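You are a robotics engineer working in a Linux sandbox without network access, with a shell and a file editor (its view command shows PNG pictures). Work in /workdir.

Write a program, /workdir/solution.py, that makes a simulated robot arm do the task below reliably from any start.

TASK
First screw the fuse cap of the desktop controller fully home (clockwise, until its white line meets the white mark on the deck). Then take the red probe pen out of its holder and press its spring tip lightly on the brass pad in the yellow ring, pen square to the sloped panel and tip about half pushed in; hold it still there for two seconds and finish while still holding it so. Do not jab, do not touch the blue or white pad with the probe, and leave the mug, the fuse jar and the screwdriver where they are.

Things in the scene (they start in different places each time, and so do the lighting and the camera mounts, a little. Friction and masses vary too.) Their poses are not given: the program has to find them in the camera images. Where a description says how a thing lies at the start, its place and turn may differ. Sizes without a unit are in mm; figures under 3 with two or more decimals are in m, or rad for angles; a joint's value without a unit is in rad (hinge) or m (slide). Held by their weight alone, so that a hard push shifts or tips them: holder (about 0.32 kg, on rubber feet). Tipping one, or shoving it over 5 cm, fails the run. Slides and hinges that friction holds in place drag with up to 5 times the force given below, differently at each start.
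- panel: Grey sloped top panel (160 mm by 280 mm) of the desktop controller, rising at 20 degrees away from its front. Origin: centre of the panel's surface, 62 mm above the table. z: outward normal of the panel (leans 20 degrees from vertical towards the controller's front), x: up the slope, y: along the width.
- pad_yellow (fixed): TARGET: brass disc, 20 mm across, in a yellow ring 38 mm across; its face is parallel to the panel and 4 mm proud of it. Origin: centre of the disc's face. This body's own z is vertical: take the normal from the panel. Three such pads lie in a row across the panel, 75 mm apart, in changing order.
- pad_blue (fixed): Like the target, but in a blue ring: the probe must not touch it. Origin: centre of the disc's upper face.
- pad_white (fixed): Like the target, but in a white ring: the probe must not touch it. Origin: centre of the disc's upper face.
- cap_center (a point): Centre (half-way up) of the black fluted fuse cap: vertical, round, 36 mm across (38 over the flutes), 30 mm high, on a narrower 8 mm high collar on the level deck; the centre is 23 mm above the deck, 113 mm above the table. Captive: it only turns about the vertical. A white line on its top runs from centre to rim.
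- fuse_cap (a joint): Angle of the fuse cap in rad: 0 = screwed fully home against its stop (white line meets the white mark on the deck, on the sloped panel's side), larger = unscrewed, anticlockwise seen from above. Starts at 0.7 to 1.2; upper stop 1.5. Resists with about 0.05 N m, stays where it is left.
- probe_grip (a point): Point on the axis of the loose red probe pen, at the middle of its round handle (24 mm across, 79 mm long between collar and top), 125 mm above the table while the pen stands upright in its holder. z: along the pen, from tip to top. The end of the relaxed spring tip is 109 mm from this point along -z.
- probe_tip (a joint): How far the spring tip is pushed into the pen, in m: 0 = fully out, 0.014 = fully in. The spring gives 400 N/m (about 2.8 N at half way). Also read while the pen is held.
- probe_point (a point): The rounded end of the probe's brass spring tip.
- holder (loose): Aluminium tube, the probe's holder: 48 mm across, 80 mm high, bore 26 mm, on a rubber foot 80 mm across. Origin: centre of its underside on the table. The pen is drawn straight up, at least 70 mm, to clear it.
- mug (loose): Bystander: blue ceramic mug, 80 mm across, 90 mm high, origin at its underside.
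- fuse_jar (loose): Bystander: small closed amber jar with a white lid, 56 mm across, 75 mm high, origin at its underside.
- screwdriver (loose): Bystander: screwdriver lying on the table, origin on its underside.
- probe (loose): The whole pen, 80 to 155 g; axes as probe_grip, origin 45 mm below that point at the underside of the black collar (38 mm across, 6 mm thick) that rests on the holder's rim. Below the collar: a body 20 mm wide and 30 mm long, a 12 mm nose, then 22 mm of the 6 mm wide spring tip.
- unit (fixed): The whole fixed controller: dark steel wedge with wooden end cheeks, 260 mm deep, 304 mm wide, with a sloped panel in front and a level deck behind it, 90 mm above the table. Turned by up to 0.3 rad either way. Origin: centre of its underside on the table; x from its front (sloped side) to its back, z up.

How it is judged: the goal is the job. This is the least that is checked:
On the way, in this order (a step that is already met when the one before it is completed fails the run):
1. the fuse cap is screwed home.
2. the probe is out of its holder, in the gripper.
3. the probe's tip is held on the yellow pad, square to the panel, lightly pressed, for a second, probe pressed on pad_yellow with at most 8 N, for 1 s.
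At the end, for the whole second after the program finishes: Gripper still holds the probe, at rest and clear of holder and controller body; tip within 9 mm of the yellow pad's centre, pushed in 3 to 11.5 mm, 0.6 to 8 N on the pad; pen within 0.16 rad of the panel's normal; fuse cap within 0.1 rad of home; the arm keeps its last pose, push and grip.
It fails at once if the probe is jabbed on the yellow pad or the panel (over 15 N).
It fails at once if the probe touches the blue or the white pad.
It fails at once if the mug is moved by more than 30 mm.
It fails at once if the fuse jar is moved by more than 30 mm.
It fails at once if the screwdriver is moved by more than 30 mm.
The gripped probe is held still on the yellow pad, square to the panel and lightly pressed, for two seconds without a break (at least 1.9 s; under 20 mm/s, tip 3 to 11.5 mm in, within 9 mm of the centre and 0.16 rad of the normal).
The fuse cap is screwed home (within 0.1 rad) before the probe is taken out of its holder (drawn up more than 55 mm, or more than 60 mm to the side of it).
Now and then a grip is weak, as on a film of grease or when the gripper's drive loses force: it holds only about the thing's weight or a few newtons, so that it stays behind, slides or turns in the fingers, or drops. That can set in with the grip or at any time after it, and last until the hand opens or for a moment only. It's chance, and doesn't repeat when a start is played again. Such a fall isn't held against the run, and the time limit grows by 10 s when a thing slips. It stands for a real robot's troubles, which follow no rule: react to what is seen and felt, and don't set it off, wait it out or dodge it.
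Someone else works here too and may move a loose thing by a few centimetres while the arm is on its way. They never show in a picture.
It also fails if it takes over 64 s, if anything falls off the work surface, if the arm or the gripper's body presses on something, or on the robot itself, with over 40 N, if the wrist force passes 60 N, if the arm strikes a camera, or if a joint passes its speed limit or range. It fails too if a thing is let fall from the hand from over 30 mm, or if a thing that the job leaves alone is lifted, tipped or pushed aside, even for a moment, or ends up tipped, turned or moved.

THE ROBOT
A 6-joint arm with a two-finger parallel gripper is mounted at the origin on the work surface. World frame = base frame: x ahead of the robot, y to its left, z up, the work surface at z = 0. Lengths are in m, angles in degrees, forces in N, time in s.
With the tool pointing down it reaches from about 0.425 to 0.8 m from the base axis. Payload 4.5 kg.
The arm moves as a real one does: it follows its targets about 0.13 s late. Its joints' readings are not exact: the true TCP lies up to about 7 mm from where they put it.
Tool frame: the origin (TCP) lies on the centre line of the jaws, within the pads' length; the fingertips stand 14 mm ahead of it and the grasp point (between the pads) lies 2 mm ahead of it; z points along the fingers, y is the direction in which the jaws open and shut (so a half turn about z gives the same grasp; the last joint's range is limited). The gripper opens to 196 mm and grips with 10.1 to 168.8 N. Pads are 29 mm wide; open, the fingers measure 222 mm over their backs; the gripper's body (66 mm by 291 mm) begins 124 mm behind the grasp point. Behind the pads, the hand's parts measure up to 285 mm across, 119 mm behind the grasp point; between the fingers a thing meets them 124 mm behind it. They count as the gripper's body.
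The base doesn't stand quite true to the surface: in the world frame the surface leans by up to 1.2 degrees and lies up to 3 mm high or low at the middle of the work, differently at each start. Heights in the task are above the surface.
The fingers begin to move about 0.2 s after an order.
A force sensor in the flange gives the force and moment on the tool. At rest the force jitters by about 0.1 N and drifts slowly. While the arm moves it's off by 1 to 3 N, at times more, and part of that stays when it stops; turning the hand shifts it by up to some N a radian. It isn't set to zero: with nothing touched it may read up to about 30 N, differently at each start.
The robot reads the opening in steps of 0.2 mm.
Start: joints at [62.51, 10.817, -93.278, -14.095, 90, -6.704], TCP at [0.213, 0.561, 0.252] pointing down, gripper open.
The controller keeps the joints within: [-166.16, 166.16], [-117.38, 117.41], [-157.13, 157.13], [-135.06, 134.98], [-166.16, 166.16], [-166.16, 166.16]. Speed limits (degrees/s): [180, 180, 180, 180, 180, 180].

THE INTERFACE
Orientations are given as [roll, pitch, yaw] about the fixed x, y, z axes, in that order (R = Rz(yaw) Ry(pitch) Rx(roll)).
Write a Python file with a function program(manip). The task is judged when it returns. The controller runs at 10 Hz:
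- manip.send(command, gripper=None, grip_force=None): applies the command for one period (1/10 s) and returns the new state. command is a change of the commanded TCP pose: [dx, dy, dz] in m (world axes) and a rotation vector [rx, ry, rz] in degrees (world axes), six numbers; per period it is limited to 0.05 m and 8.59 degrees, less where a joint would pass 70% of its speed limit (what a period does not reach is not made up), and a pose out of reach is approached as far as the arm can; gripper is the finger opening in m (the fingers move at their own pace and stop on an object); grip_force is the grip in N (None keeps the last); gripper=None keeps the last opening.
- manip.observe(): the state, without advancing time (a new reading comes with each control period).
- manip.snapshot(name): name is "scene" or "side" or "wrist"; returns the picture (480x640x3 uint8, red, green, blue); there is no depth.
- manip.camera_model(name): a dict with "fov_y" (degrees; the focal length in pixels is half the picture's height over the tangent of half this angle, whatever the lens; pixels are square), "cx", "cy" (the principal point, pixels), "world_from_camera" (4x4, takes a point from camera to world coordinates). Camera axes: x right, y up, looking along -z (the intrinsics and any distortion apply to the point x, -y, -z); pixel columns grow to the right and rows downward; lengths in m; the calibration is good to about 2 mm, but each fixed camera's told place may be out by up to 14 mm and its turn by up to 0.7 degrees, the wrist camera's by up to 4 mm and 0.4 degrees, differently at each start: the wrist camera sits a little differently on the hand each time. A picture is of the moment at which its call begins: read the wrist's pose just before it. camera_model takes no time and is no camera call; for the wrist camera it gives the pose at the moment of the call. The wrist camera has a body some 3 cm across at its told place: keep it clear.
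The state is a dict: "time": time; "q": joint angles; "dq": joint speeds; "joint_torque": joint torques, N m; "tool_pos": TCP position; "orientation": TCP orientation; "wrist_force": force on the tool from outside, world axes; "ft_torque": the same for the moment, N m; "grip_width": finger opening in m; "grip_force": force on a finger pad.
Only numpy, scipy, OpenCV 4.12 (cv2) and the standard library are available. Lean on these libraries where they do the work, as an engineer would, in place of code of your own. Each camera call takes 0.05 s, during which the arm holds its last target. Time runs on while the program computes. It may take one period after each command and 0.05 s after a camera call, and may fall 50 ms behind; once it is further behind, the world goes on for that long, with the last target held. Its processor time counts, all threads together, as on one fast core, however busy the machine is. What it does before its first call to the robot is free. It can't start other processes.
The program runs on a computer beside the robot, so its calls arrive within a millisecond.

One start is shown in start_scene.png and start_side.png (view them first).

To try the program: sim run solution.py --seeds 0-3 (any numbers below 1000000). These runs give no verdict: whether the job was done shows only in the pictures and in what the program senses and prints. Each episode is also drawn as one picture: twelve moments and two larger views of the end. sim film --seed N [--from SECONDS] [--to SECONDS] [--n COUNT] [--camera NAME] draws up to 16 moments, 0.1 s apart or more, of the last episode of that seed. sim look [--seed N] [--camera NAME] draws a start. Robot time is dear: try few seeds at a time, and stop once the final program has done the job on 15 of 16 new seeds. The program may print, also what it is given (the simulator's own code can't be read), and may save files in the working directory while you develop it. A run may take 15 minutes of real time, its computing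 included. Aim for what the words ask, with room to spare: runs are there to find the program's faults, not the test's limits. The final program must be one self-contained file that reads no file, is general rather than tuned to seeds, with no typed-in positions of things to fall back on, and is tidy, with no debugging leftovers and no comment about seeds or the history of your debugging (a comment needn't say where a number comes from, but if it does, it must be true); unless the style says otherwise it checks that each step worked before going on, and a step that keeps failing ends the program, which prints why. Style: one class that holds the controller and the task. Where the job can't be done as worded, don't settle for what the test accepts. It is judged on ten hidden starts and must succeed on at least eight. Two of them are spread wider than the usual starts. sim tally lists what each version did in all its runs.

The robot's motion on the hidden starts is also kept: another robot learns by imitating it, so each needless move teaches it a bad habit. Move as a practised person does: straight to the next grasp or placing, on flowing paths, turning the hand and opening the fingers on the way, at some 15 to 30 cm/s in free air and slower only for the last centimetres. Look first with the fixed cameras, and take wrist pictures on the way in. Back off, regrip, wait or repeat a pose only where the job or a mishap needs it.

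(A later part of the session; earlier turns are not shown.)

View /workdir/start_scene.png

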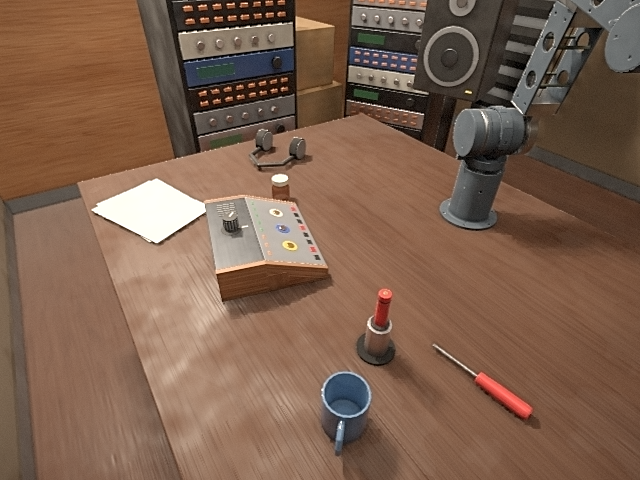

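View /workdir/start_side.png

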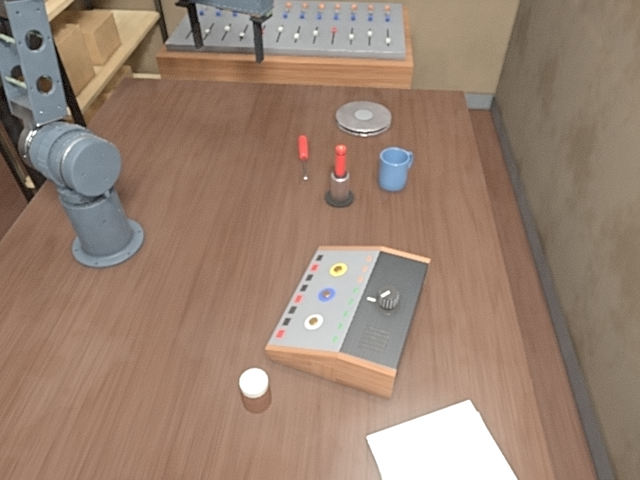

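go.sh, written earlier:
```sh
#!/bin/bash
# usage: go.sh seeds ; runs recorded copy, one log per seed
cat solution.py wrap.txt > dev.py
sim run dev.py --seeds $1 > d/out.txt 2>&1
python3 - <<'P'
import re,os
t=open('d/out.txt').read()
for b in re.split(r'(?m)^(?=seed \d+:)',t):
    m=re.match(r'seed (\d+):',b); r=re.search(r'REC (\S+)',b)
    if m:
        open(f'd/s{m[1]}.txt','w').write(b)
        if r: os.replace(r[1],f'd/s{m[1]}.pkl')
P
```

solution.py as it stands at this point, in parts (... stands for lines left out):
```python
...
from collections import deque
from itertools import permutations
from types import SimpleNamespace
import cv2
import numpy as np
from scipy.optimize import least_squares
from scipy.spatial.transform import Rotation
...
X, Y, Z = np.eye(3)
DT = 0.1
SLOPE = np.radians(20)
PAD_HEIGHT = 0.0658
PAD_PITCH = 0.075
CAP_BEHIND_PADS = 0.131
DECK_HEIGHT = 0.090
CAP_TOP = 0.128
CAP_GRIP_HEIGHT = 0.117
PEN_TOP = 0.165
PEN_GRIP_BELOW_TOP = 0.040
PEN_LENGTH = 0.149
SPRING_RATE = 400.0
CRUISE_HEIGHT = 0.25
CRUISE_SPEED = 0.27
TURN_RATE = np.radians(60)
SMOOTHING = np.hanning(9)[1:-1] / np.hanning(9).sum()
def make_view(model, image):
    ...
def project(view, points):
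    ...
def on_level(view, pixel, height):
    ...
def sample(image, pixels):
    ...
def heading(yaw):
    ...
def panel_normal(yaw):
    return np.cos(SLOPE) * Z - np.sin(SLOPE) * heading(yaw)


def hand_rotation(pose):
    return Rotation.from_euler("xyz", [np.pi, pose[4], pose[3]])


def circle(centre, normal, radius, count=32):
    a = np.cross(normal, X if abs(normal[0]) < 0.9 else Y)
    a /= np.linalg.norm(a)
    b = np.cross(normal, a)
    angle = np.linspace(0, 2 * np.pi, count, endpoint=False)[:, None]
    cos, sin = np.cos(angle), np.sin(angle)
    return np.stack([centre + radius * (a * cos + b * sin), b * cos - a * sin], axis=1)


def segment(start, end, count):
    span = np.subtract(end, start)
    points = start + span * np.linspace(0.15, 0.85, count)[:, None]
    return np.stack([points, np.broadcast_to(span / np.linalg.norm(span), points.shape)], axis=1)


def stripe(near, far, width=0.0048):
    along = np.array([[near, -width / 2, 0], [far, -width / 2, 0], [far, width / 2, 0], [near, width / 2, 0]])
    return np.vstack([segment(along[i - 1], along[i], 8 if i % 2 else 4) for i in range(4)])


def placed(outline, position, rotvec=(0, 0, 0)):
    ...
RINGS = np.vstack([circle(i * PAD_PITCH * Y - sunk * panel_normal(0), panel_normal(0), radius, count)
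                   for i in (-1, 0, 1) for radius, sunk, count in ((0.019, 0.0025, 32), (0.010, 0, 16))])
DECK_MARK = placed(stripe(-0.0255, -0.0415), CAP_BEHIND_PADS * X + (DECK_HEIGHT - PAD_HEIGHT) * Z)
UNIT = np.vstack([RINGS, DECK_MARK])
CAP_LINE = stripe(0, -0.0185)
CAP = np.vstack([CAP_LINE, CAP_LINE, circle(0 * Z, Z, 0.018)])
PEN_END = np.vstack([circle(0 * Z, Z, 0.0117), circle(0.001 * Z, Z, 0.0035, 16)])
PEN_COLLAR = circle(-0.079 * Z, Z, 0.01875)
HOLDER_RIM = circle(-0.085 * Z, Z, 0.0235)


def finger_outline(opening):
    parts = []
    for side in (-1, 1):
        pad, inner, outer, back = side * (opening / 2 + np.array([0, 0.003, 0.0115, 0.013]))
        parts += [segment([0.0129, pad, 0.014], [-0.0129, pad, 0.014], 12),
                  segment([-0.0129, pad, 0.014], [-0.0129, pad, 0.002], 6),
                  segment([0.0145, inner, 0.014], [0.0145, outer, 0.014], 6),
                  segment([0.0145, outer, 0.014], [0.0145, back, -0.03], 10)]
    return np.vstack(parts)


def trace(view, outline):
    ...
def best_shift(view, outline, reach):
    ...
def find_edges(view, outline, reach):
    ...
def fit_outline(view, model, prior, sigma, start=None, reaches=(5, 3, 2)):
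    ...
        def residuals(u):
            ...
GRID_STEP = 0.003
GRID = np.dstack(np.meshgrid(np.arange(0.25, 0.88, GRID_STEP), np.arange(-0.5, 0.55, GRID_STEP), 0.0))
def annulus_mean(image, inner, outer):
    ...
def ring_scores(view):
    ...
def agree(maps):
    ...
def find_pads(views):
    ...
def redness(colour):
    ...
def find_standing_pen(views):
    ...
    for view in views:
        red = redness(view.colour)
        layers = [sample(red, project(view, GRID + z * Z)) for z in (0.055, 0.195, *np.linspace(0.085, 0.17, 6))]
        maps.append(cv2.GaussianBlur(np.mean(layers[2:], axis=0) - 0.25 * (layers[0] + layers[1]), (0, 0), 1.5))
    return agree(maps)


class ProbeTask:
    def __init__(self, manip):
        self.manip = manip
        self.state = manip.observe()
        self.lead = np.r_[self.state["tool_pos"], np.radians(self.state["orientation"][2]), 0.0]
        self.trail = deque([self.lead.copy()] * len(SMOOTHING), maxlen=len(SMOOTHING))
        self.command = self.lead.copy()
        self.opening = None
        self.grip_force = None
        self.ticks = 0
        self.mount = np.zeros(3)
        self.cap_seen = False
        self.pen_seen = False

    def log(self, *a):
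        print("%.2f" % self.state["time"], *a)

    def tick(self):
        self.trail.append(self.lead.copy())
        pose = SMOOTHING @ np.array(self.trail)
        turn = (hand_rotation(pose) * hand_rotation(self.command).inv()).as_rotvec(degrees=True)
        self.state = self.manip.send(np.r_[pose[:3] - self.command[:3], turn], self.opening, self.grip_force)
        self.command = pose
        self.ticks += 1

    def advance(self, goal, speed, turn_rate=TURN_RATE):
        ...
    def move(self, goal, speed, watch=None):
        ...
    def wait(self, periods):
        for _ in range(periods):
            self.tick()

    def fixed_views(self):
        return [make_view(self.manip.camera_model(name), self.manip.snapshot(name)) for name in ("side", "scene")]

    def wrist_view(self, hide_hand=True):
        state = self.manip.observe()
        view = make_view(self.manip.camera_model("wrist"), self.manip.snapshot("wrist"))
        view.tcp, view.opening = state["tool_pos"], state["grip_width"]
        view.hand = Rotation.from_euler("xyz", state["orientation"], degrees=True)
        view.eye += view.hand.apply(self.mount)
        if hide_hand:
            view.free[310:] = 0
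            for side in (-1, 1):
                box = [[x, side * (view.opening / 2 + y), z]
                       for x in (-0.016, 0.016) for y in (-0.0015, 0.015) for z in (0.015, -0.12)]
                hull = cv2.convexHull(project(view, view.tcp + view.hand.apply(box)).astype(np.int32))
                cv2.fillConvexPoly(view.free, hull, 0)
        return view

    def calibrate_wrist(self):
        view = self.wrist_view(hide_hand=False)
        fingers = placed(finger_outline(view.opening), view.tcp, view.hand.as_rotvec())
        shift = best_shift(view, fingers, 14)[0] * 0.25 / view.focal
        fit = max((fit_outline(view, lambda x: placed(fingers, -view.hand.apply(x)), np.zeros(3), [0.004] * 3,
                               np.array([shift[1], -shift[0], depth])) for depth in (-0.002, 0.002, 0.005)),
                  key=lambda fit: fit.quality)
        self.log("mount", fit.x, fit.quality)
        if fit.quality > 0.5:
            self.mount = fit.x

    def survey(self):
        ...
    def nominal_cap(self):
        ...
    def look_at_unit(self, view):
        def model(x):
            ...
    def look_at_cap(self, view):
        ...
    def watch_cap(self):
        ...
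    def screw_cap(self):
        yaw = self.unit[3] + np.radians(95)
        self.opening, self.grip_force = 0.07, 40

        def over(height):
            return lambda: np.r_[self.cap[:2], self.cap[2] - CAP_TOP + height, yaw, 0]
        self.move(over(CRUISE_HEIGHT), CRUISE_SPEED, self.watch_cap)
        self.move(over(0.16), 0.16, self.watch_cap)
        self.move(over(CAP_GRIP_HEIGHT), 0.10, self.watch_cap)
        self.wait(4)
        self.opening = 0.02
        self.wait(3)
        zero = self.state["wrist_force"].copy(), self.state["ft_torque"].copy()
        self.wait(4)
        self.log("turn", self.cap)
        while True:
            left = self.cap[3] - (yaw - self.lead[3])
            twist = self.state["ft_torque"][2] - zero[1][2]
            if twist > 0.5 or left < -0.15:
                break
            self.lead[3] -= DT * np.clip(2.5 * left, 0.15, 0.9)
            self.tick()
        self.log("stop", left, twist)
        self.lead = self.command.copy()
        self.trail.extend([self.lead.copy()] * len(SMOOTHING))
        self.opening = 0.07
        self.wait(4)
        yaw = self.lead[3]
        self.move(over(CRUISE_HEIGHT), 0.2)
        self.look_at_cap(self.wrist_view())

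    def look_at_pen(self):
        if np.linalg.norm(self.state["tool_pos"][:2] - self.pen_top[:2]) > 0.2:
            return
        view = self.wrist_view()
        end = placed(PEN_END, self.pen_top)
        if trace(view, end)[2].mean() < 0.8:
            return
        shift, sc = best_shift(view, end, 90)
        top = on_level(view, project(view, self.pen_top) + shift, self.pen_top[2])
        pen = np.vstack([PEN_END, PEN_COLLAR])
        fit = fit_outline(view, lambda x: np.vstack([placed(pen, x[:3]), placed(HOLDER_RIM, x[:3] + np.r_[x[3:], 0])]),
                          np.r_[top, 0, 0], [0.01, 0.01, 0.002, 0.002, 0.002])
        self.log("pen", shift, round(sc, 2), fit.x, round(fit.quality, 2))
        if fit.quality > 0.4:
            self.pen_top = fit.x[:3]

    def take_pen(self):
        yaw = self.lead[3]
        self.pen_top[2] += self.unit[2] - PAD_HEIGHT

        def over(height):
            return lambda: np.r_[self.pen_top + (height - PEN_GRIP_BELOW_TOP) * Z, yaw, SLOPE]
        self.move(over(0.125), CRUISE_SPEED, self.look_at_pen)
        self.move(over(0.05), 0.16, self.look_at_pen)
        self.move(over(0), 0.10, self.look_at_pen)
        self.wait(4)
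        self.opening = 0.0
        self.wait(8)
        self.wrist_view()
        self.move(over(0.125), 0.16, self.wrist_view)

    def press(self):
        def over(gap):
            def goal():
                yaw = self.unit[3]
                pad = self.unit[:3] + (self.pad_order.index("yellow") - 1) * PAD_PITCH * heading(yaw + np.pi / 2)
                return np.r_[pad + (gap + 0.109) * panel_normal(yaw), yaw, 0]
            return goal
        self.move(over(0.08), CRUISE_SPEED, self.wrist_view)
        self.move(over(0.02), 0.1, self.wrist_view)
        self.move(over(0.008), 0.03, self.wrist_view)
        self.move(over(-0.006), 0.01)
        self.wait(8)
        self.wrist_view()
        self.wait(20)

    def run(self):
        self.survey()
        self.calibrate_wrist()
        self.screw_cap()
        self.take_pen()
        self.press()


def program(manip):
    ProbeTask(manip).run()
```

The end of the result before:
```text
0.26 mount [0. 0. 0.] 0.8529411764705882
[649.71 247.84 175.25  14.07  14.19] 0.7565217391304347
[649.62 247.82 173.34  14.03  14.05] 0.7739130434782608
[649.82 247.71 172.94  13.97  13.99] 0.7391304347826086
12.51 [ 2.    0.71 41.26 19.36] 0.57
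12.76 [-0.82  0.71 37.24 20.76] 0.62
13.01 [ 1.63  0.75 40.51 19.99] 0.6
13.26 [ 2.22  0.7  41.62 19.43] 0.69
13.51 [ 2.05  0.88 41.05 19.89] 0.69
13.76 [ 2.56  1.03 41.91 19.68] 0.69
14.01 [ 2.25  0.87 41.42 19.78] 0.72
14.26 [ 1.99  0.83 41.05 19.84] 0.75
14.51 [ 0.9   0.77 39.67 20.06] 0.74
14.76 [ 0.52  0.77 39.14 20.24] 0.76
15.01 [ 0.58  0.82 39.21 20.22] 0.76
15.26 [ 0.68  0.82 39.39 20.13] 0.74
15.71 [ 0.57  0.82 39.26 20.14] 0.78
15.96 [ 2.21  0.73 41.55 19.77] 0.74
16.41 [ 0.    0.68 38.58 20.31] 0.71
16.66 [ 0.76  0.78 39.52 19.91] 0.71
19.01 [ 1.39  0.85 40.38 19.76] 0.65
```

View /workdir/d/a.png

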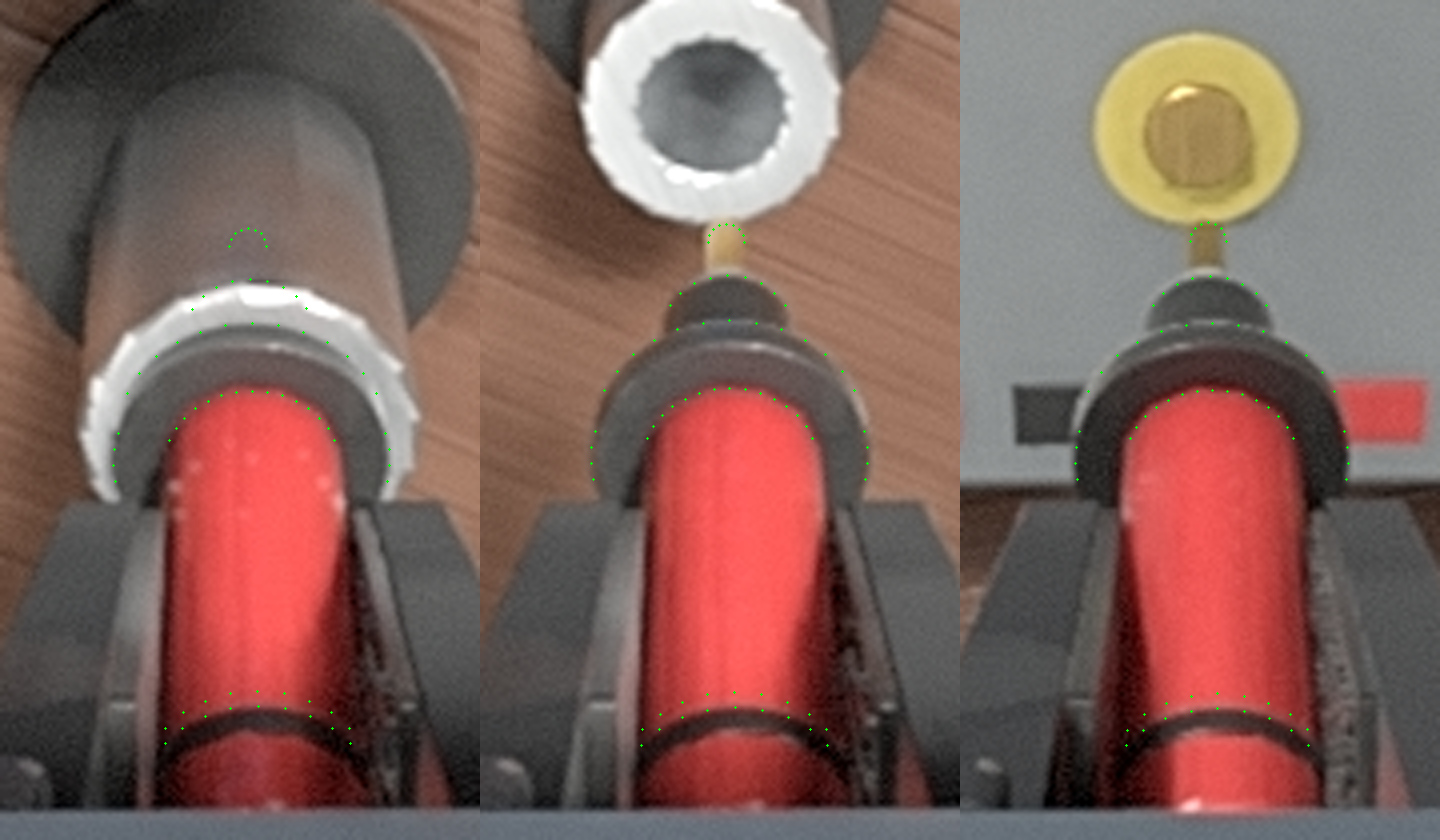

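```bash
cd /workdir; python3 - <<'E'
s=open('solution.py').read()
head=s[:s.index('class ProbeTask')]
head=head.replace('''def stripe(''','''def arc(depth, radius, first, last, count):
    angle = np.radians(np.linspace(first, last, count))
    cos, sin, zero = np.cos(angle), np.sin(angle), np.zeros(count)
    return np.stack([np.c_[radius * cos, radius * sin, zero - depth], np.c_[-sin, cos, zero]], axis=1)


def stripe(''')
a=head.index('PEN_COLLAR ='); b=head.index('def finger_outline')
head=head[:a]+'''HANDLE_LENGTH = 0.079
BAND = (0.011, 0.014)
PEN_SIDE = np.vstack([arc(BAND[0], 0.012, -55, 55, 9), arc(BAND[1], 0.012, -55, 55, 9),
                      arc(HANDLE_LENGTH, 0.0118, -70, 70, 15), arc(0.085, 0.01875, -65, 65, 13),
                      arc(HANDLE_LENGTH, 0.01875, 72, 100, 4), arc(HANDLE_LENGTH, 0.01875, -100, -72, 4)])
PEN_FRONT = np.vstack([arc(0.115, 0.0099, -60, 60, 9),
                       placed(arc(0, 0.003, -90, 90, 9), (0.003 - PEN_LENGTH) * Z, np.radians(26) * Y)])
HOLDER_RIM = arc(0.085, 0.0236, -100, 100, 23)


'''+head[b:]
head=head.replace('''def circle(''','''def arm_span(pose):
    fingers = hand_rotation(pose).apply(Z)
    wrist = pose[:3] - 0.304 * fingers
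    side = heading(np.arctan2(wrist[1], wrist[0]) + np.arccos(0.070 / np.hypot(*wrist[:2])))
    link = np.cross(fingers, side)
    return np.linalg.norm(wrist - 0.070 * side - 0.224 * link / np.linalg.norm(link) - 0.264 * Z)


def circle(''')
head+='''def pen_in_hand(points, hold):
    """Pen-frame points in the tool frame; hold = (ahead, aside, handle above the TCP, pitch)."""
    ahead, aside, above, pitch = hold
    x, y, z = points[..., 0] + ahead, points[..., 1] + aside, points[..., 2] + above
    cos, sin = np.cos(pitch), np.sin(pitch)
    return np.stack(np.broadcast_arrays(x * cos - z * sin, -y, -x * sin - z * cos), axis=-1)


def held_outline(view, outline, hold):
    points = pen_in_hand(outline[:, 0], hold)
    tangents = pen_in_hand(outline[:, 0] + outline[:, 1], hold) - points
    return np.stack([view.tcp + points @ view.hand.T, tangents @ view.hand.T], axis=1)


def search_hold(view, hold):
    above, pitch = np.meshgrid(np.arange(-0.006, 0.075, 0.001), hold[3] + np.radians(np.arange(-24, 24.1, 1)))
    depths = np.r_[np.mean(BAND), BAND[0] - 0.003, BAND[1] + 0.003, 0.03, 0.05, HANDLE_LENGTH - 0.003,
                   HANDLE_LENGTH + 0.003, HANDLE_LENGTH + 0.008]
    weights = np.array([-1, 0.5, 0.5, 0.3, 0.3, 1, -0.7, -0.3])
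    points = pen_in_hand(0.012 * X - np.outer(depths, Z),
                         (hold[0], hold[1], above.reshape(-1, 1), pitch.reshape(-1, 1)))
    pixels = project(view, view.tcp + points @ view.hand.T)
    red = sample(cv2.blur(redness(view.colour), (11, 1)), pixels)
    scores = red @ weights - 4 * np.abs(above.ravel() - hold[2]) - 0.8 * np.abs(pitch.ravel() - hold[3])
    best = np.argmax(scores)
    return np.r_[hold[:2], above.flat[best], pitch.flat[best]], scores[best]


'''
body='''class ProbeTask:
    def __init__(self, manip):
        self.manip = manip
        self.state = manip.observe()
        self.lead = np.r_[self.state["tool_pos"], np.radians(self.state["orientation"][2]), 0.0]
        self.trail = deque([self.lead.copy()] * len(SMOOTHING), maxlen=len(SMOOTHING))
        self.command = self.lead.copy()
        self.opening = None
        self.grip_force = None
        self.ticks = 0
        self.mount = np.zeros(3)
        self.cap_seen = False
        self.pen_seen = False
        self.hold = None

    def log(self, *a):
        print("%.2f" % self.state["time"], *a)

'''+s[s.index('    def tick'):s.index('    def look_at_pen')]+'''    def look_at_pen(self):
        if np.linalg.norm(self.state["tool_pos"][:2] - self.pen_top[:2]) > 0.2:
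            return
        view = self.wrist_view()
        end = placed(PEN_END, self.pen_top)
        if trace(view, end)[2].mean() < 0.8:
            return
        shift, sc = best_shift(view, end, 90)
        top = on_level(view, project(view, self.pen_top) + shift, self.pen_top[2])
        facing = np.arctan2(*(view.eye - top)[1::-1]) * Z
        pen = np.vstack([PEN_END, PEN_SIDE])
        fit = fit_outline(view, lambda x: np.vstack([placed(pen, x[:3], facing),
                                                     placed(HOLDER_RIM, x[:3] + np.r_[x[3:], 0], facing)]),
                          np.r_[top, 0, 0], [0.01, 0.01, 0.002, 0.001, 0.001])
        self.log("pen", shift, round(sc, 2), fit.x, round(fit.quality, 2))
        if fit.quality > 0.4:
            self.pen_top = fit.x[:3]

    def look_at_hold(self, view):
        start, score = search_hold(view, self.hold)
        outline = np.vstack([PEN_SIDE, PEN_FRONT])
        fit = fit_outline(view, lambda x: held_outline(view, outline, x), np.r_[self.hold[:2], start[2:]],
                          [0.0005, 0.001, 0.003, 0.05], reaches=(3, 2))
        self.log("hold", start[2:] * [1e3, 57.3], round(score, 2), fit.x * [1e3, 1e3, 1e3, 57.3], round(fit.quality, 2),
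                 "w %.1f g %.1f" % (self.state["grip_width"] * 1e3, self.state["grip_force"]))
        if fit.quality > 0.4:
            self.hold = fit.x

    def watch_hold(self):
        view = self.wrist_view(hide_hand=False)
        self.look_at_hold(view)
        if np.linalg.norm(self.state["tool_pos"][:2] - self.unit[:2]) < 0.2:
            self.hide_hand(view)
            hull = project(view, held_outline(view, np.vstack([PEN_SIDE, PEN_FRONT]), self.hold)[:, 0])
            hull = cv2.convexHull(hull.astype(np.int32))
            cv2.fillConvexPoly(view.free, hull, 0)
            cv2.polylines(view.free, [hull], True, 0, 6)
            self.look_at_unit(view)

    def take_pen(self):
        self.pen_top[2] += self.unit[2] - PAD_HEIGHT
        yaws = [yaw for yaw in self.lead[3] + np.radians(np.arange(-120, 121, 3))
                if arm_span(np.r_[self.pen_top + 0.08 * Z, yaw, SLOPE]) < 0.67]
        yaw = min(yaws, key=lambda yaw: (yaw - self.lead[3]) ** 2 + (yaw - self.unit[3]) ** 2)
        self.log("yaw", np.degrees([self.lead[3], yaw, self.unit[3]]))

        def over(height):
            return lambda: np.r_[self.pen_top + (height - PEN_GRIP_BELOW_TOP) * Z, yaw, SLOPE]
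        self.move(over(0.125), CRUISE_SPEED, self.look_at_pen)
        self.move(over(0.05), 0.16, self.look_at_pen)
        self.move(over(0), 0.10, self.look_at_pen)
        self.wait(4)
        self.opening, self.grip_force = 0.0, 40
        self.wait(5)
        self.hold = np.array([0, 0, PEN_GRIP_BELOW_TOP, SLOPE])
        self.watch_hold()
        self.move(over(0.125), 0.16, self.watch_hold)

    def over_pad(self, gap):
        yaw = self.unit[3]
        pad = self.unit[:3] + (self.pad_order.index("yellow") - 1) * PAD_PITCH * heading(yaw + np.pi / 2)
        pose = np.r_[pad + gap * panel_normal(yaw), yaw, self.hold[3] - SLOPE]
        pose[:3] -= hand_rotation(pose).apply(pen_in_hand(-PEN_LENGTH * Z, self.hold))
        return pose

    def press(self):
        self.move(lambda: self.over_pad(0.08), CRUISE_SPEED, self.watch_hold)
        self.move(lambda: self.over_pad(0.03), 0.12, self.watch_hold)
        self.move(lambda: self.over_pad(0.010), 0.05, self.watch_hold)
        self.move(lambda: self.over_pad(0.005), 0.016, self.watch_hold)
        touch, normal = self.over_pad(0), panel_normal(self.unit[3])
        contacts = np.arange(-0.012, 0.0201, 0.0002)
        depths, forces = [], []
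        for i in range(40):
            depths.append((touch[:3] - self.state["tool_pos"]) @ normal)
            forces.append(self.state["wrist_force"] @ normal)
            misfit = np.array(forces) - SPRING_RATE * np.maximum(np.array(depths) - contacts[:, None], 0)
            contact = contacts[np.argmin(misfit.var(axis=1) * len(depths) / 0.4 ** 2 + (contacts / 0.002) ** 2)]
            self.advance(touch - np.r_[(contact + 0.007) * normal, 0, 0], 0.014)
            if i % 6 == 5:
                self.log("press %.1f %.1f %.2f" % (contact * 1e3, depths[-1] * 1e3, forces[-1] - np.mean(forces[:6])))
                self.look_at_hold(self.wrist_view(hide_hand=False))

'''+s[s.index('    def run'):]
a=body.index('    def wrist_view'); b=body.index('    def calibrate_wrist')
body=body[:a]+'''    def wrist_view(self, hide_hand=True):
        state = self.manip.observe()
        view = make_view(self.manip.camera_model("wrist"), self.manip.snapshot("wrist"))
        view.tcp, view.opening = state["tool_pos"], state["grip_width"]
        view.hand = Rotation.from_euler("xyz", state["orientation"], degrees=True).as_matrix()
        view.eye += view.hand @ self.mount
        if hide_hand:
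            self.hide_hand(view)
        return view

    def hide_hand(self, view):
        view.free[310:] = 0
        for side in (-1, 1):
            box = np.array([[x, side * (view.opening / 2 + y), z]
                            for x in (-0.016, 0.016) for y in (-0.0015, 0.015) for z in (0.015, -0.12)])
            hull = cv2.convexHull(project(view, view.tcp + box @ view.hand.T).astype(np.int32))
            cv2.fillConvexPoly(view.free, hull, 0)

'''+body[b:]
body=body.replace("fingers = placed(finger_outline(view.opening), view.tcp, view.hand.as_rotvec())","fingers = placed(finger_outline(view.opening) @ view.hand.T, view.tcp)").replace("-view.hand.apply(x)","-view.hand @ x")
a=body.index('        self.wait(4)\n        self.opening = 0.02'); b=body.index('        self.log("stop"')
body=body[:a]+'''        self.wait(4)
        self.opening, self.grip_force = 0.02, 20
        self.wait(2)
        zero = self.state["wrist_force"]
        self.wait(2)
        self.grip_force = 35
        twists = []
        while True:
            left = self.cap[3] - (yaw - self.lead[3])
            twists.append(self.state["ft_torque"][2])
            twist = twists[-1] - np.median(twists[-12:])
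            if (twist > 0.2 and left < 0.2) or left < -0.2:
                break
            self.lead[:2] += 6e-6 * (self.state["wrist_force"] - zero)[:2]
            self.lead[3] -= DT * np.clip(3.5 * left, 0.12, 0.9)
            self.tick()
'''+body[b:]
body=body.replace("self.opening, self.grip_force = 0.07, 40","self.opening = 0.065").replace("self.opening = 0.07\n        self.wait(4)","self.opening = 0.065\n        self.wait(2)")
open('solution.py','w').write(head+body)
E
./go.sh 0-5; grep -v "unit \[" d/out.txt
```

```text
seed 0: ran (20.17 s, 0.12 s of it while the program computed)
  peaks (forces smoothed over 0.04 s; joint_speed as a share of its limit): {'wrist_N': 22.53, 'joint_speed': 0.42}
  printed:
    0.00 survey 30.275115966796875 [ 0.4514 -0.0316  0.0658 -0.3   ] ('white', 'blue', 'yellow') 1.5116989612579346 [0.5118 0.1873 0.165 ]
    0.00 mount [ 0.0035 -0.0004  0.0032] 0.6764705882352942
    3.58 cap [ 0.0002 -0.0009] 0.9499999999999997 0.975857202919527 0.74
    3.83 cap [-0.0001 -0.0005] 0.9499999999999997 0.9897837989021964 0.75
    4.08 cap [ 0.     -0.0004] 0.8999999999999997 0.9842094932328973 0.75
    7.12 stop -0.052902516648595244 0.39583917269019486
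    8.03 cap [ 0.0013 -0.0011] -0.050000000000000044 -0.006538840180565268 0.69
    8.03 yaw [ 20.4518   2.4518 -15.6693]
    8.78 pen [ -9. -15.] 0.69 [0.5174 0.1981 0.1615 0.0004 0.0004] 0.76
    9.03 pen [3. 1.] 0.74 [0.5178 0.1964 0.1621 0.0005 0.0008] 0.74
    9.28 pen [2. 1.] 0.73 [0.5186 0.1953 0.1637 0.0005 0.0009] 0.71
    9.53 pen [2. 1.] 0.72 [0.5196 0.1943 0.1659 0.0001 0.0013] 0.73
    9.97 pen [2. 0.] 0.72 [ 0.5209  0.1936  0.1681 -0.0001  0.0013] 0.6
    10.22 pen [1. 0.] 0.72 [ 0.5207  0.1931  0.1678 -0.      0.0016] 0.68
    11.28 hold [39.     21.0015] 2.54 [-1.1121  0.3664 37.9902 19.9253] 0.6 w 23.3 g 40.0
    11.53 hold [38.     19.9253] 2.57 [-1.2799  0.4062 37.9393 20.1764] 0.61 w 23.3 g 40.0
    11.78 hold [38.     20.1764] 2.56 [-1.3556  0.2282 37.815  19.7513] 0.58 w 23.3 g 40.0
    12.03 hold [37.     20.7514] 2.54 [-1.1516  0.3936 37.9959 19.8059] 0.69 w 23.3 g 40.0
    12.47 hold [38.    20.806] 2.54 [-1.34    0.3298 37.6527 20.12  ] 0.69 w 23.3 g 40.0
    12.72 hold [37.     21.1201] 2.54 [-1.455   0.2523 37.395  19.9877] 0.65 w 23.3 g 40.0
    13.18 hold [37.     20.9878] 2.56 [-1.4816  0.3619 37.4519 20.0488] 0.69 w 23.3 g 40.0
    13.43 hold [37.     21.0489] 2.57 [-1.1619  0.5763 37.8896 19.7421] 0.72 w 23.3 g 40.0
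    13.68 hold [38.     20.7422] 2.58 [-1.036   0.51   37.9617 19.5215] 0.75 w 23.3 g 40.0
    13.93 hold [38.     20.5216] 2.58 [-1.1865  0.5868 37.9376 19.7569] 0.71 w 23.3 g 40.0
    14.18 hold [38.    20.757] 2.58 [-0.9844  0.5191 38.2202 19.668 ] 0.69 w 23.3 g 40.0
    14.43 hold [38.     20.6681] 2.58 [-0.9053  0.505  38.258  19.6238] 0.75 w 23.3 g 40.0
    15.18 press 0.0 -4.6 0.66
    15.18 hold [38.     19.6238] 2.58 [-0.929   0.5503 38.3841 19.847 ] 0.64 w 23.3 g 40.0
    15.82 press -0.8 3.4 1.73
    15.82 hold [38.    19.847] 2.58 [-0.9694  0.4834 38.0678 19.7021] 0.67 w 23.3 g 40.0
    16.48 press -1.0 5.5 2.80
    16.48 hold [38.     19.7021] 2.58 [-0.908   0.4675 38.2594 19.6614] 0.69 w 23.3 g 40.0
    17.12 press -1.2 5.5 3.13
    17.12 hold [38.     19.6614] 2.57 [-0.7696  0.5161 38.25   19.5079] 0.65 w 23.3 g 40.0
    17.77 press -1.2 5.2 2.21
    17.77 hold [38.     19.5079] 2.58 [-0.7598  0.4792 38.3958 19.4364] 0.69 w 23.3 g 40.0
    18.43 press -1.0 5.1 2.30
    18.43 hold [38.     19.4364] 2.57 [-0.763   0.5046 38.2786 19.4659] 0.69 w 23.3 g 40.0
    REC d/r_60f680b3.pkl
seed 1: ran (21.05 s, 0.25 s of it while the program computed)
  peaks (forces smoothed over 0.04 s; joint_speed as a share of its limit): {'wrist_N': 20.63, 'joint_speed': 0.28}
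  printed:
    0.00 survey 26.59816551208496 [0.5309 0.0081 0.0658 0.24  ] ('blue', 'yellow', 'white') 1.6294488906860352 [0.4518 0.3365 0.165 ]
    0.00 mount [0.0027 0.0029 0.0027] 0.9117647058823529
    3.20 cap [0.0004 0.0004] 0.7499999999999998 0.8161423782321687 0.76
    3.45 cap [0.0006 0.0002] 0.7999999999999996 0.8281086926718995 0.76
    3.90 cap [0.0008 0.0004] 0.7499999999999998 0.8194604382744751 0.76
    4.15 cap [0.0005 0.0005] 0.7499999999999998 0.8263923089050855 0.76
    6.80 stop -0.03721278451553278 0.2864925320845648
    7.70 cap [0.0017 0.0007] -0.10000000000000003 0.01690567920281366 0.8
    7.70 yaw [61.3333 40.3333 16.3918]
    8.85 pen [-25.   6.] 0.56 [ 0.4307  0.3458  0.1537 -0.0004  0.    ] 0.73
    9.10 pen [2. 1.] 0.68 [ 0.4317  0.3443  0.1548 -0.0003  0.0004] 0.74
    9.35 pen [2. 1.] 0.68 [ 0.4338  0.3434  0.1584 -0.001   0.0005] 0.75
    9.60 pen [2. 0.] 0.7 [ 0.4353  0.3433  0.1606 -0.0012  0.0006] 0.68
    10.05 pen [2. 0.] 0.73 [ 0.4365  0.3431  0.1623 -0.0018  0.0008] 0.62
    10.30 pen [1. 0.] 0.72 [ 0.4368  0.3432  0.1629 -0.0016  0.0004] 0.69
    11.35 hold [42.     17.0013] 2.42 [-0.1706  0.6103 41.7896 17.1266] 0.43 w 23.3 g 40.0
    11.60 hold [42.     17.1266] 2.46 [-0.1842  0.7933 41.6278 17.2798] 0.46 w 23.3 g 40.0
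    11.85 hold [42.     17.2798] 2.41 [-0.0492  0.5364 40.9659 18.6691] 0.54 w 23.3 g 40.0
    12.10 hold [43.    16.669] 2.27 [ 0.0476  0.3829 41.702  17.4523] 0.46 w 23.3 g 40.0
    12.55 hold [43.     15.4521] 2.18 [ 0.0556  0.4354 41.934  16.9346] 0.38 w 23.3 g 40.0
    12.80 hold [42.     16.4522] 2.26 [ 0.0532  0.2845 42.0021 17.052 ] 0.46 w 23.3 g 40.0
    13.05 hold [42.    17.052] 2.52 [ 0.2827  0.5808 41.2653 18.4005] 0.49 w 23.3 g 40.0
    13.30 hold [42.     17.4004] 2.5 [ 0.2194  0.5808 40.8414 18.7361] 0.68 w 23.3 g 40.0
    13.55 hold [42.    17.736] 2.49 [ 0.1698  0.6425 40.477  18.7822] 0.68 w 23.3 g 40.0
    13.80 hold [42.     16.7821] 2.38 [ 0.1668  0.6888 40.622  18.5541] 0.75 w 23.3 g 40.0
    14.05 hold [43.    16.554] 2.25 [ 0.2636  0.6142 41.5642 17.9108] 0.39 w 23.3 g 40.0
    14.30 hold [42.    17.554] 2.37 [ 0.052   0.6539 40.6832 18.68  ] 0.78 w 23.3 g 40.0
    14.75 hold [42.     16.6799] 2.31 [ 0.3356  0.6791 40.9284 18.54  ] 0.71 w 23.3 g 40.0
    15.20 hold [43.     16.5398] 2.28 [ 0.4952  0.6381 41.1896 18.3973] 0.62 w 23.3 g 40.0
    16.05 press 0.0 -3.8 0.28
    16.05 hold [43.     17.3972] 2.25 [ 0.4202  0.6694 41.1712 18.6963] 0.69 w 23.3 g 40.0
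    16.70 press 0.6 4.0 1.41
    16.70 hold [43.     16.6961] 2.25 [ 0.5423  0.7259 41.4309 18.4549] 0.75 w 23.3 g 40.0
    17.35 press 0.4 7.3 2.88
    17.35 hold [43.     16.4548] 2.24 [ 0.8414  0.6176 41.8444 18.215 ] 0.62 w 23.3 g 40.0
    18.00 press 0.4 7.3 2.69
    18.00 hold [44.     17.2149] 2.26 [ 1.0611  0.5955 42.4103 18.4777] 0.62 w 23.3 g 40.0
    18.65 press 0.2 7.3 2.97
    18.65 hold [44.     16.4776] 2.25 [ 0.9679  0.7253 42.0416 18.3346] 0.71 w 23.3 g 40.0
    19.30 press 0.2 7.4 3.14
    19.30 hold [44.     16.3345] 2.23 [ 1.1097  0.6386 42.6716 17.6106] 0.5 w 23.3 g 40.0
    REC d/r_40a708c0.pkl
seed 2: ran (22.98 s, 0.23 s of it while the program computed)
  peaks (forces smoothed over 0.04 s; joint_speed as a share of its limit): {'wrist_N': 6.68, 'joint_speed': 0.3}
  printed:
    0.00 survey 30.51216697692871 [ 0.4472 -0.199   0.0658 -0.24  ] ('blue', 'white', 'yellow') 1.5362954139709473 [0.5614 0.1816 0.165 ]
    0.00 mount [ 0.0038 -0.0008  0.0013] 0.7794117647058824
    4.08 cap [-0.0002 -0.0008] 0.9999999999999998 1.0343536760472767 0.82
    4.33 cap [-0.0005 -0.0018] 1.0499999999999996 1.0366255707410201 0.82
    4.78 cap [-0.0002 -0.001 ] 0.9999999999999998 1.034074134257389 0.76
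    5.03 cap [-0.0005 -0.0018] 0.9999999999999998 1.0288919349118992 0.78
    8.28 stop -0.08260217400336134 0.5605905212883131
    9.18 cap [-0.0002 -0.0016] 0.04999999999999993 0.017911973403074946 0.78
    9.18 yaw [ 19.6277   4.6277 -13.2397]
    10.53 pen [ 9. 17.] 0.73 [0.5528 0.1753 0.1622 0.0007 0.0001] 0.72
    10.78 pen [2. 2.] 0.68 [0.5534 0.1739 0.1647 0.0005 0.0005] 0.77
    11.03 pen [1. 1.] 0.7 [0.5534 0.1734 0.1655 0.0004 0.001 ] 0.79
    11.28 pen [1. 1.] 0.69 [ 0.5544  0.1729  0.1677 -0.0002  0.001 ] 0.74
    11.73 pen [ 1. -1.] 0.56 [0.5531 0.1722 0.1646 0.0001 0.0013] 0.61
    11.98 pen [1. 0.] 0.64 [0.552  0.172  0.163  0.0005 0.0013] 0.6
    13.13 hold [40.     21.0015] 2.58 [-0.0126  0.515  40.6963 20.536 ] 0.65 w 23.3 g 39.9
    13.28 hold [41.    20.536] 2.56 [ 0.0244  0.5555 40.463  20.3848] 0.64 w 23.3 g 39.9
    13.53 hold [41.     20.3848] 2.57 [ 0.1289  0.5155 40.6959 20.7361] 0.67 w 23.3 g 39.9
    13.78 hold [41.     20.7361] 2.59 [ 0.5235  0.522  41.1655 20.146 ] 0.65 w 23.3 g 39.9
    14.03 hold [41.    20.146] 2.58 [ 0.3743  0.5975 40.8419 20.2675] 0.76 w 23.3 g 39.9
    14.28 hold [41.     20.2675] 2.59 [ 0.3508  0.5769 40.8165 20.1519] 0.81 w 23.3 g 39.9
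    14.53 hold [41.     20.1519] 2.59 [ 0.4141  0.5769 41.1598 20.1801] 0.83 w 23.3 g 39.9
    14.78 hold [41.     20.1801] 2.59 [ 0.6593  0.5811 41.2111 19.8998] 0.72 w 23.3 g 39.9
    15.03 hold [42.     19.8998] 2.59 [ 0.6681  0.5705 41.8361 20.2442] 0.72 w 23.3 g 39.9
    15.28 hold [42.     20.2442] 2.6 [ 0.7572  0.6434 41.2898 19.8242] 0.68 w 23.3 g 39.9
    15.53 hold [42.     19.8242] 2.6 [ 0.8481  0.5758 41.6512 19.8171] 0.64 w 23.3 g 39.9
    15.98 hold [42.     19.8171] 2.6 [ 0.8092  0.5426 41.5302 19.8954] 0.75 w 23.3 g 39.9
    16.23 hold [42.     19.8954] 2.59 [ 0.6383  0.6165 41.382  19.9144] 0.78 w 23.3 g 39.9
    16.48 hold [42.     19.9144] 2.6 [ 0.6425  0.5809 41.5009 19.998 ] 0.72 w 23.3 g 39.9
    16.73 hold [42.    19.998] 2.6 [ 0.4737  0.6425 41.0154 19.8325] 0.79 w 23.3 g 39.9
    16.98 hold [41.     19.8325] 2.6 [ 0.4817  0.6168 41.1944 20.0093] 0.72 w 23.3 g 39.9
    17.23 hold [41.     20.0093] 2.59 [ 0.4495  0.5788 41.0915 20.2097] 0.75 w 23.3 g 39.9
    17.98 press 0.0 -4.0 0.12
    17.98 hold [41.     20.2097] 2.58 [ 0.3056  0.6574 40.9258 20.0936] 0.65 w 23.3 g 39.9
    18.63 press -1.8 3.5 1.55
    18.63 hold [41.     20.0936] 2.53 [ 0.4969  0.6055 41.3473 19.7993] 0.69 w 23.3 g 39.9
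    19.28 press -1.4 4.9 2.43
    19.28 hold [42.     19.7993] 2.54 [ 0.6499  0.6304 41.4877 19.6613] 0.67 w 23.3 g 39.9
    19.93 press -1.4 5.2 2.66
    19.93 hold [42.     19.6613] 2.53 [ 0.7502  0.5929 41.5644 19.6171] 0.68 w 23.3 g 39.9
    20.58 press -1.0 5.4 2.46
    20.58 hold [42.     19.6171] 2.53 [ 0.8185  0.5961 41.74   19.6167] 0.64 w 23.3 g 39.9
    21.23 press -0.8 5.6 2.72
    21.23 hold [42.     19.6167] 2.54 [ 0.8194  0.6262 41.8657 19.7423] 0.68 w 23.3 g 39.9
    REC d/r_23b14610.pkl
seed 3: ran (22.36 s, 0.26 s of it while the program computed)
  peaks (forces smoothed over 0.04 s; joint_speed as a share of its limit): {'wrist_N': 15.79, 'joint_speed': 0.34}
  printed:
    0.00 survey 32.95551300048828 [ 0.473  -0.1468  0.0658  0.06  ] ('yellow', 'white', 'blue') 1.5996177196502686 [0.622  0.1988 0.165 ]
    0.00 mount [0.0009 0.0003 0.0037] 0.9558823529411765
    3.86 cap [-0.0005 -0.0007] 1.0999999999999996 1.0304514052478118 0.69
    4.11 cap [-0.0006 -0.0008] 1.0999999999999996 1.0276651942872557 0.72
    4.36 cap [-0.0006 -0.0008] 1.0999999999999996 1.0287890706498566 0.81
    4.61 cap [-0.0003 -0.0003] 1.0999999999999996 1.0262683839848177 0.69
    7.76 stop -0.058906582157851606 0.3358578426351131
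    8.66 cap [-0.001   0.0002] -0.10000000000000003 0.005634387223705281 0.84
    8.66 yaw [38.3244 20.3244  3.2111]
    9.71 pen [-22.  12.] 0.74 [0.6113 0.2059 0.1632 0.0008 0.0007] 0.62
    9.96 pen [1. 1.] 0.73 [0.6116 0.2057 0.1643 0.0004 0.0006] 0.7
    10.21 pen [1. 1.] 0.74 [0.6118 0.2055 0.165  0.0003 0.0007] 0.67
    10.46 pen [0. 1.] 0.72 [0.612  0.2055 0.1663 0.0004 0.0009] 0.78
    10.91 pen [1. 0.] 0.74 [ 0.6131  0.2057  0.1675 -0.0001  0.0012] 0.71
    11.16 pen [ 1. -1.] 0.75 [0.6131 0.2054 0.1669 0.0005 0.0005] 0.74
    12.21 hold [39.     20.0015] 2.59 [-0.1219  0.3502 38.6337 19.9577] 0.6 w 23.3 g 40.0
    12.46 hold [39.     19.9577] 2.6 [-0.2083  0.3165 38.604  19.9881] 0.6 w 23.3 g 40.0
    12.71 hold [39.     19.9881] 2.6 [-0.4408  0.4239 37.9052 20.3322] 0.6 w 23.3 g 40.0
    12.96 hold [38.     20.3322] 2.6 [-0.8952  0.4958 37.4563 20.2347] 0.69 w 23.3 g 40.0
    13.41 hold [38.     20.2347] 2.6 [-0.742   0.3841 37.5691 20.2674] 0.75 w 23.3 g 40.0
    13.66 hold [38.     20.2674] 2.6 [-0.7546  0.2951 37.5986 20.372 ] 0.72 w 23.3 g 40.0
    13.91 hold [38.    20.372] 2.6 [-0.8312  0.3439 37.4506 20.3657] 0.76 w 23.3 g 40.0
    14.16 hold [38.     20.3657] 2.6 [-0.8902  0.3749 37.4586 20.406 ] 0.78 w 23.3 g 40.0
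    14.41 hold [38.    20.406] 2.6 [-1.1623  0.4153 37.1357 20.4679] 0.78 w 23.3 g 40.0
    14.66 hold [37.     20.4679] 2.59 [-1.3179  0.3941 36.816  20.5615] 0.76 w 23.3 g 40.0
    14.91 hold [37.     20.5615] 2.57 [-1.4886  0.359  36.6313 20.5433] 0.76 w 23.3 g 40.0
    15.16 hold [37.     20.5433] 2.58 [-1.8686  0.4203 36.4362 20.7239] 0.75 w 23.3 g 40.0
    15.61 hold [36.     20.7239] 2.6 [-2.0281  0.4182 36.0438 20.5716] 0.75 w 23.3 g 40.0
    16.06 hold [36.     21.5717] 2.58 [-1.6669  0.4065 36.4058 20.5298] 0.76 w 23.3 g 40.0
    16.51 hold [36.     21.5299] 2.57 [-1.9272  0.4221 36.1161 20.6835] 0.74 w 23.3 g 40.0
    17.36 press 0.0 -4.2 -0.31
    17.36 hold [36.     20.6835] 2.59 [-2.1087  0.5489 35.8309 20.702 ] 0.74 w 23.3 g 40.0
    18.01 press 0.8 3.6 0.95
    18.01 hold [36.     21.7021] 2.59 [-2.0704  0.4871 36.0267 20.4638] 0.71 w 23.3 g 40.0
    18.66 press 0.8 6.9 2.12
    18.66 hold [36.     21.4639] 2.59 [-2.1103  0.4662 35.875  20.7366] 0.58 w 23.3 g 40.0
    19.31 press 1.2 7.2 2.26
    19.31 hold [36.     21.7367] 2.58 [-2.3782  0.4493 35.6173 21.4621] 0.58 w 23.3 g 40.0
    19.96 press 1.2 7.5 2.53
    19.96 hold [36.     21.4621] 2.6 [-2.4976  0.4202 35.4429 21.2132] 0.58 w 23.3 g 40.0
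    20.61 press 1.0 7.5 3.34
    20.61 hold [35.     21.2132] 2.6 [-2.5381  0.3631 35.244  21.2339] 0.54 w 23.3 g 40.0
    REC d/r_c36e61e2.pkl
seed 4: ran (21.02 s, 0.22 s of it while the program computed)
  peaks (forces smoothed over 0.04 s; joint_speed as a share of its limit): {'wrist_N': 14.33, 'joint_speed': 0.29}
  printed:
    0.00 survey 32.11666488647461 [ 0.507  -0.0311  0.0658 -0.24  ] ('blue', 'yellow', 'white') 1.4431511163711548 [0.4675 0.2108 0.165 ]
    0.00 mount [ 0.0002  0.     -0.0005] 0.8235294117647058
    3.62 cap [0.0009 0.0003] 1.1499999999999997 1.183969951622904 0.82
    4.07 cap [0.001  0.0002] 1.1499999999999997 1.1767034049088114 0.79
    4.32 cap [0.0011 0.0004] 1.1499999999999997 1.176390443136681 0.81
    7.47 stop -0.0507281409598328 0.3513784760177486
    8.37 cap [0.0018 0.0001] 0.04999999999999993 -0.005725650115672588 0.71
    8.37 yaw [ 13.0029   1.0029 -13.4811]
    10.12 pen [-12. -15.] 0.46 [0.4731 0.2188 0.1561 0.0002 0.0006] 0.8
    10.57 pen [2. 2.] 0.48 [0.4737 0.218  0.1583 0.     0.0007] 0.76
    10.82 pen [1. 2.] 0.52 [ 0.474   0.2177  0.1596 -0.0003  0.0008] 0.71
    11.87 hold [43.     18.0013] 1.91 [ 0.1821  0.4831 42.3341 18.4447] 0.31 w 23.3 g 40.0
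    12.12 hold [43.     18.0013] 1.77 [ 0.0737  0.1843 42.7845 18.36  ] 0.35 w 23.3 g 40.0
    12.37 hold [43.     17.0013] 1.89 [ 3.6087  0.6731 49.0464 16.1146] 0.47 w 23.3 g 40.0
    12.62 hold [50.     15.1145] 1.75 [ 7.6057  0.764  57.5169 13.9807] 0.39 w 23.3 g 40.0
    13.07 hold [49.     16.1146] 1.87 [ 3.4803  0.4749 48.601  16.7555] 0.38 w 23.3 g 40.0
    13.32 hold [48.     17.1146] 1.78 [ 3.736   0.5173 46.7874 18.4122] 0.5 w 23.3 g 40.0
    13.57 hold [48.     17.4121] 1.86 [ 3.912   0.6072 46.852  18.4125] 0.61 w 23.3 g 40.0
    13.82 hold [47.     18.4125] 1.89 [ 3.9084  0.5986 47.1033 19.0253] 0.67 w 23.3 g 40.0
    14.07 hold [48.     17.0251] 2.26 [ 4.0289  0.6664 46.9617 18.4333] 0.64 w 23.3 g 40.0
    14.32 hold [49.     16.4331] 2.36 [ 4.1592  0.5437 47.3758 18.3219] 0.5 w 23.3 g 40.0
    14.77 hold [50.     16.3218] 2.14 [ 4.2592  0.0047 50.7665 15.2992] 0.43 w 23.3 g 40.0
    15.02 hold [50.     16.2993] 2.13 [ 4.5159  0.5172 49.263  17.0213] 0.38 w 23.3 g 40.0
    15.27 hold [50.     16.2993] 2.12 [ 4.4238  0.4339 48.4419 17.4201] 0.42 w 23.3 g 40.0
    16.02 press 0.0 -3.8 -0.61
    16.02 hold [50.   16.42] 2.22 [ 4.2548  0.6046 47.5371 18.2529] 0.5 w 23.3 g 40.0
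    16.67 press -0.6 3.9 1.65
    16.67 hold [49.     17.2528] 2.25 [ 4.062   0.6193 46.8241 18.5828] 0.67 w 23.3 g 40.0
    17.32 press -1.0 6.2 2.94
    17.32 hold [49.     17.5827] 2.29 [ 9.5766  0.812  56.8927 16.3268] 0.51 w 23.3 g 40.0
    17.97 press -1.0 6.3 2.74
    17.97 hold [59.     15.3268] 2.21 [ 9.7966  0.8015 57.3373 16.3322] 0.51 w 23.3 g 40.0
    18.62 press -0.6 6.0 2.44
    18.62 hold [59.     15.3321] 2.23 [ 9.8949  0.7929 57.4059 16.2679] 0.6 w 23.3 g 40.0
    19.27 press -0.6 6.0 2.38
    19.27 hold [59.     15.2679] 2.19 [ 9.7933  0.6737 57.4955 16.0612] 0.42 w 23.3 g 40.0
    REC d/r_8566aa44.pkl
seed 5: ran (20.78 s, 0.23 s of it while the program computed)
  peaks (forces smoothed over 0.04 s; joint_speed as a share of its limit): {'wrist_N': 11.12, 'joint_speed': 0.31}
  printed:
    0.00 survey 36.897735595703125 [ 0.5794 -0.0614  0.0658 -0.12  ] ('white', 'blue', 'yellow') 1.523350477218628 [0.4731 0.1511 0.165 ]
    0.00 mount [-0.0022 -0.0008  0.0005] 0.7794117647058824
    3.83 cap [-0.0001 -0.0017] 0.9499999999999997 0.9579310785215094 0.79
    4.28 cap [-0.0001 -0.0019] 0.9499999999999997 0.9423516663225132 0.76
    4.53 cap [-0.0003 -0.0006] 0.8999999999999997 0.9557111999107378 0.7
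    7.48 stop -0.056650650453607176 0.409847025454899
    8.38 cap [ 0.0007 -0.0008] -0.050000000000000044 0.007560359616641248 0.82
    8.38 yaw [32.1831 11.1831 -6.8313]
    10.13 pen [-6.  1.] 0.71 [ 0.4737  0.1552  0.1678 -0.0007  0.0016] 0.75
    10.38 pen [1. 0.] 0.54 [ 0.4738  0.1552  0.1675 -0.0008  0.0017] 0.59
    10.63 pen [1. 0.] 0.6 [ 0.4729  0.1547  0.1662 -0.0005  0.002 ] 0.59
    10.88 pen [0. 0.] 0.73 [ 0.4728  0.1546  0.1661 -0.0005  0.0019] 0.65
    11.93 hold [40.     20.0015] 2.6 [-0.0214  0.4433 39.9801 19.8058] 0.56 w 23.4 g 39.8
    12.18 hold [40.     19.8058] 2.57 [-0.0664  0.4942 39.8646 19.7024] 0.61 w 23.3 g 39.8
    12.43 hold [40.     19.7024] 2.6 [-0.1421  0.5019 39.8562 19.7976] 0.57 w 23.3 g 39.8
    12.68 hold [40.     19.7976] 2.57 [-0.3061  0.6618 39.4597 19.8107] 0.75 w 23.3 g 39.8
    13.13 hold [33.     19.8107] 2.51 [-0.5947  0.1465 32.2448 20.1524] 0.82 w 23.3 g 39.9
    13.38 hold [32.     20.1524] 2.42 [ 0.3411  0.2241 33.076  19.6142] 0.83 w 23.3 g 40.0
    13.83 hold [33.     19.6142] 2.58 [ 0.3311  0.2346 32.9692 19.5668] 0.76 w 23.3 g 40.0
    14.08 hold [33.     19.5668] 2.56 [ 0.2413  0.2185 32.8069 19.5769] 0.86 w 23.3 g 40.0
    14.33 hold [33.     19.5769] 2.6 [ 0.1958  0.2649 32.8614 19.6024] 0.85 w 23.3 g 40.0
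    14.58 hold [33.     19.6024] 2.59 [ 0.1762  0.2499 32.8607 19.5771] 0.83 w 23.3 g 40.0
    15.03 hold [33.     19.5771] 2.58 [-0.104   0.2875 32.2923 19.7029] 0.88 w 23.3 g 40.0
    15.78 press 0.0 -4.0 -0.15
    15.78 hold [32.     19.7029] 2.57 [-0.3233  0.2824 32.0709 19.752 ] 0.86 w 23.3 g 40.0
    16.43 press -1.8 3.5 1.84
    16.43 hold [32.    19.752] 2.56 [-0.1839  0.3066 32.2658 19.5319] 0.78 w 23.3 g 40.0
    17.08 press -1.6 5.2 3.13
    17.08 hold [32.     19.5319] 2.56 [-0.189   0.3433 32.2187 19.4943] 0.71 w 23.3 g 40.0
    17.73 press -2.0 5.4 3.36
    17.73 hold [32.     19.4943] 2.57 [-0.0663  0.3598 32.4057 19.4467] 0.79 w 23.3 g 40.0
    18.38 press -1.8 5.2 2.58
    18.38 hold [33.     19.4467] 2.55 [-0.025   0.3356 32.4857 19.7121] 0.78 w 23.3 g 40.0
    19.03 press -1.8 5.0 2.55
    19.03 hold [33.     19.7121] 2.56 [ 0.0143  0.3028 32.4799 19.5592] 0.72 w 23.3 g 40.0
    REC d/r_83871c80.pkl
seed 0 drawn, picture: /workdir/pics/film_21_0.png
seed 1 drawn, picture: /workdir/pics/film_21_1.png
seed 2 drawn, picture: /workdir/pics/film_21_2.png
seed 3 drawn, picture: /workdir/pics/film_21_3.png
seed 4 drawn, picture: /workdir/pics/film_21_4.png
seed 5 drawn, picture: /workdir/pics/film_21_5.png
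6 run
```

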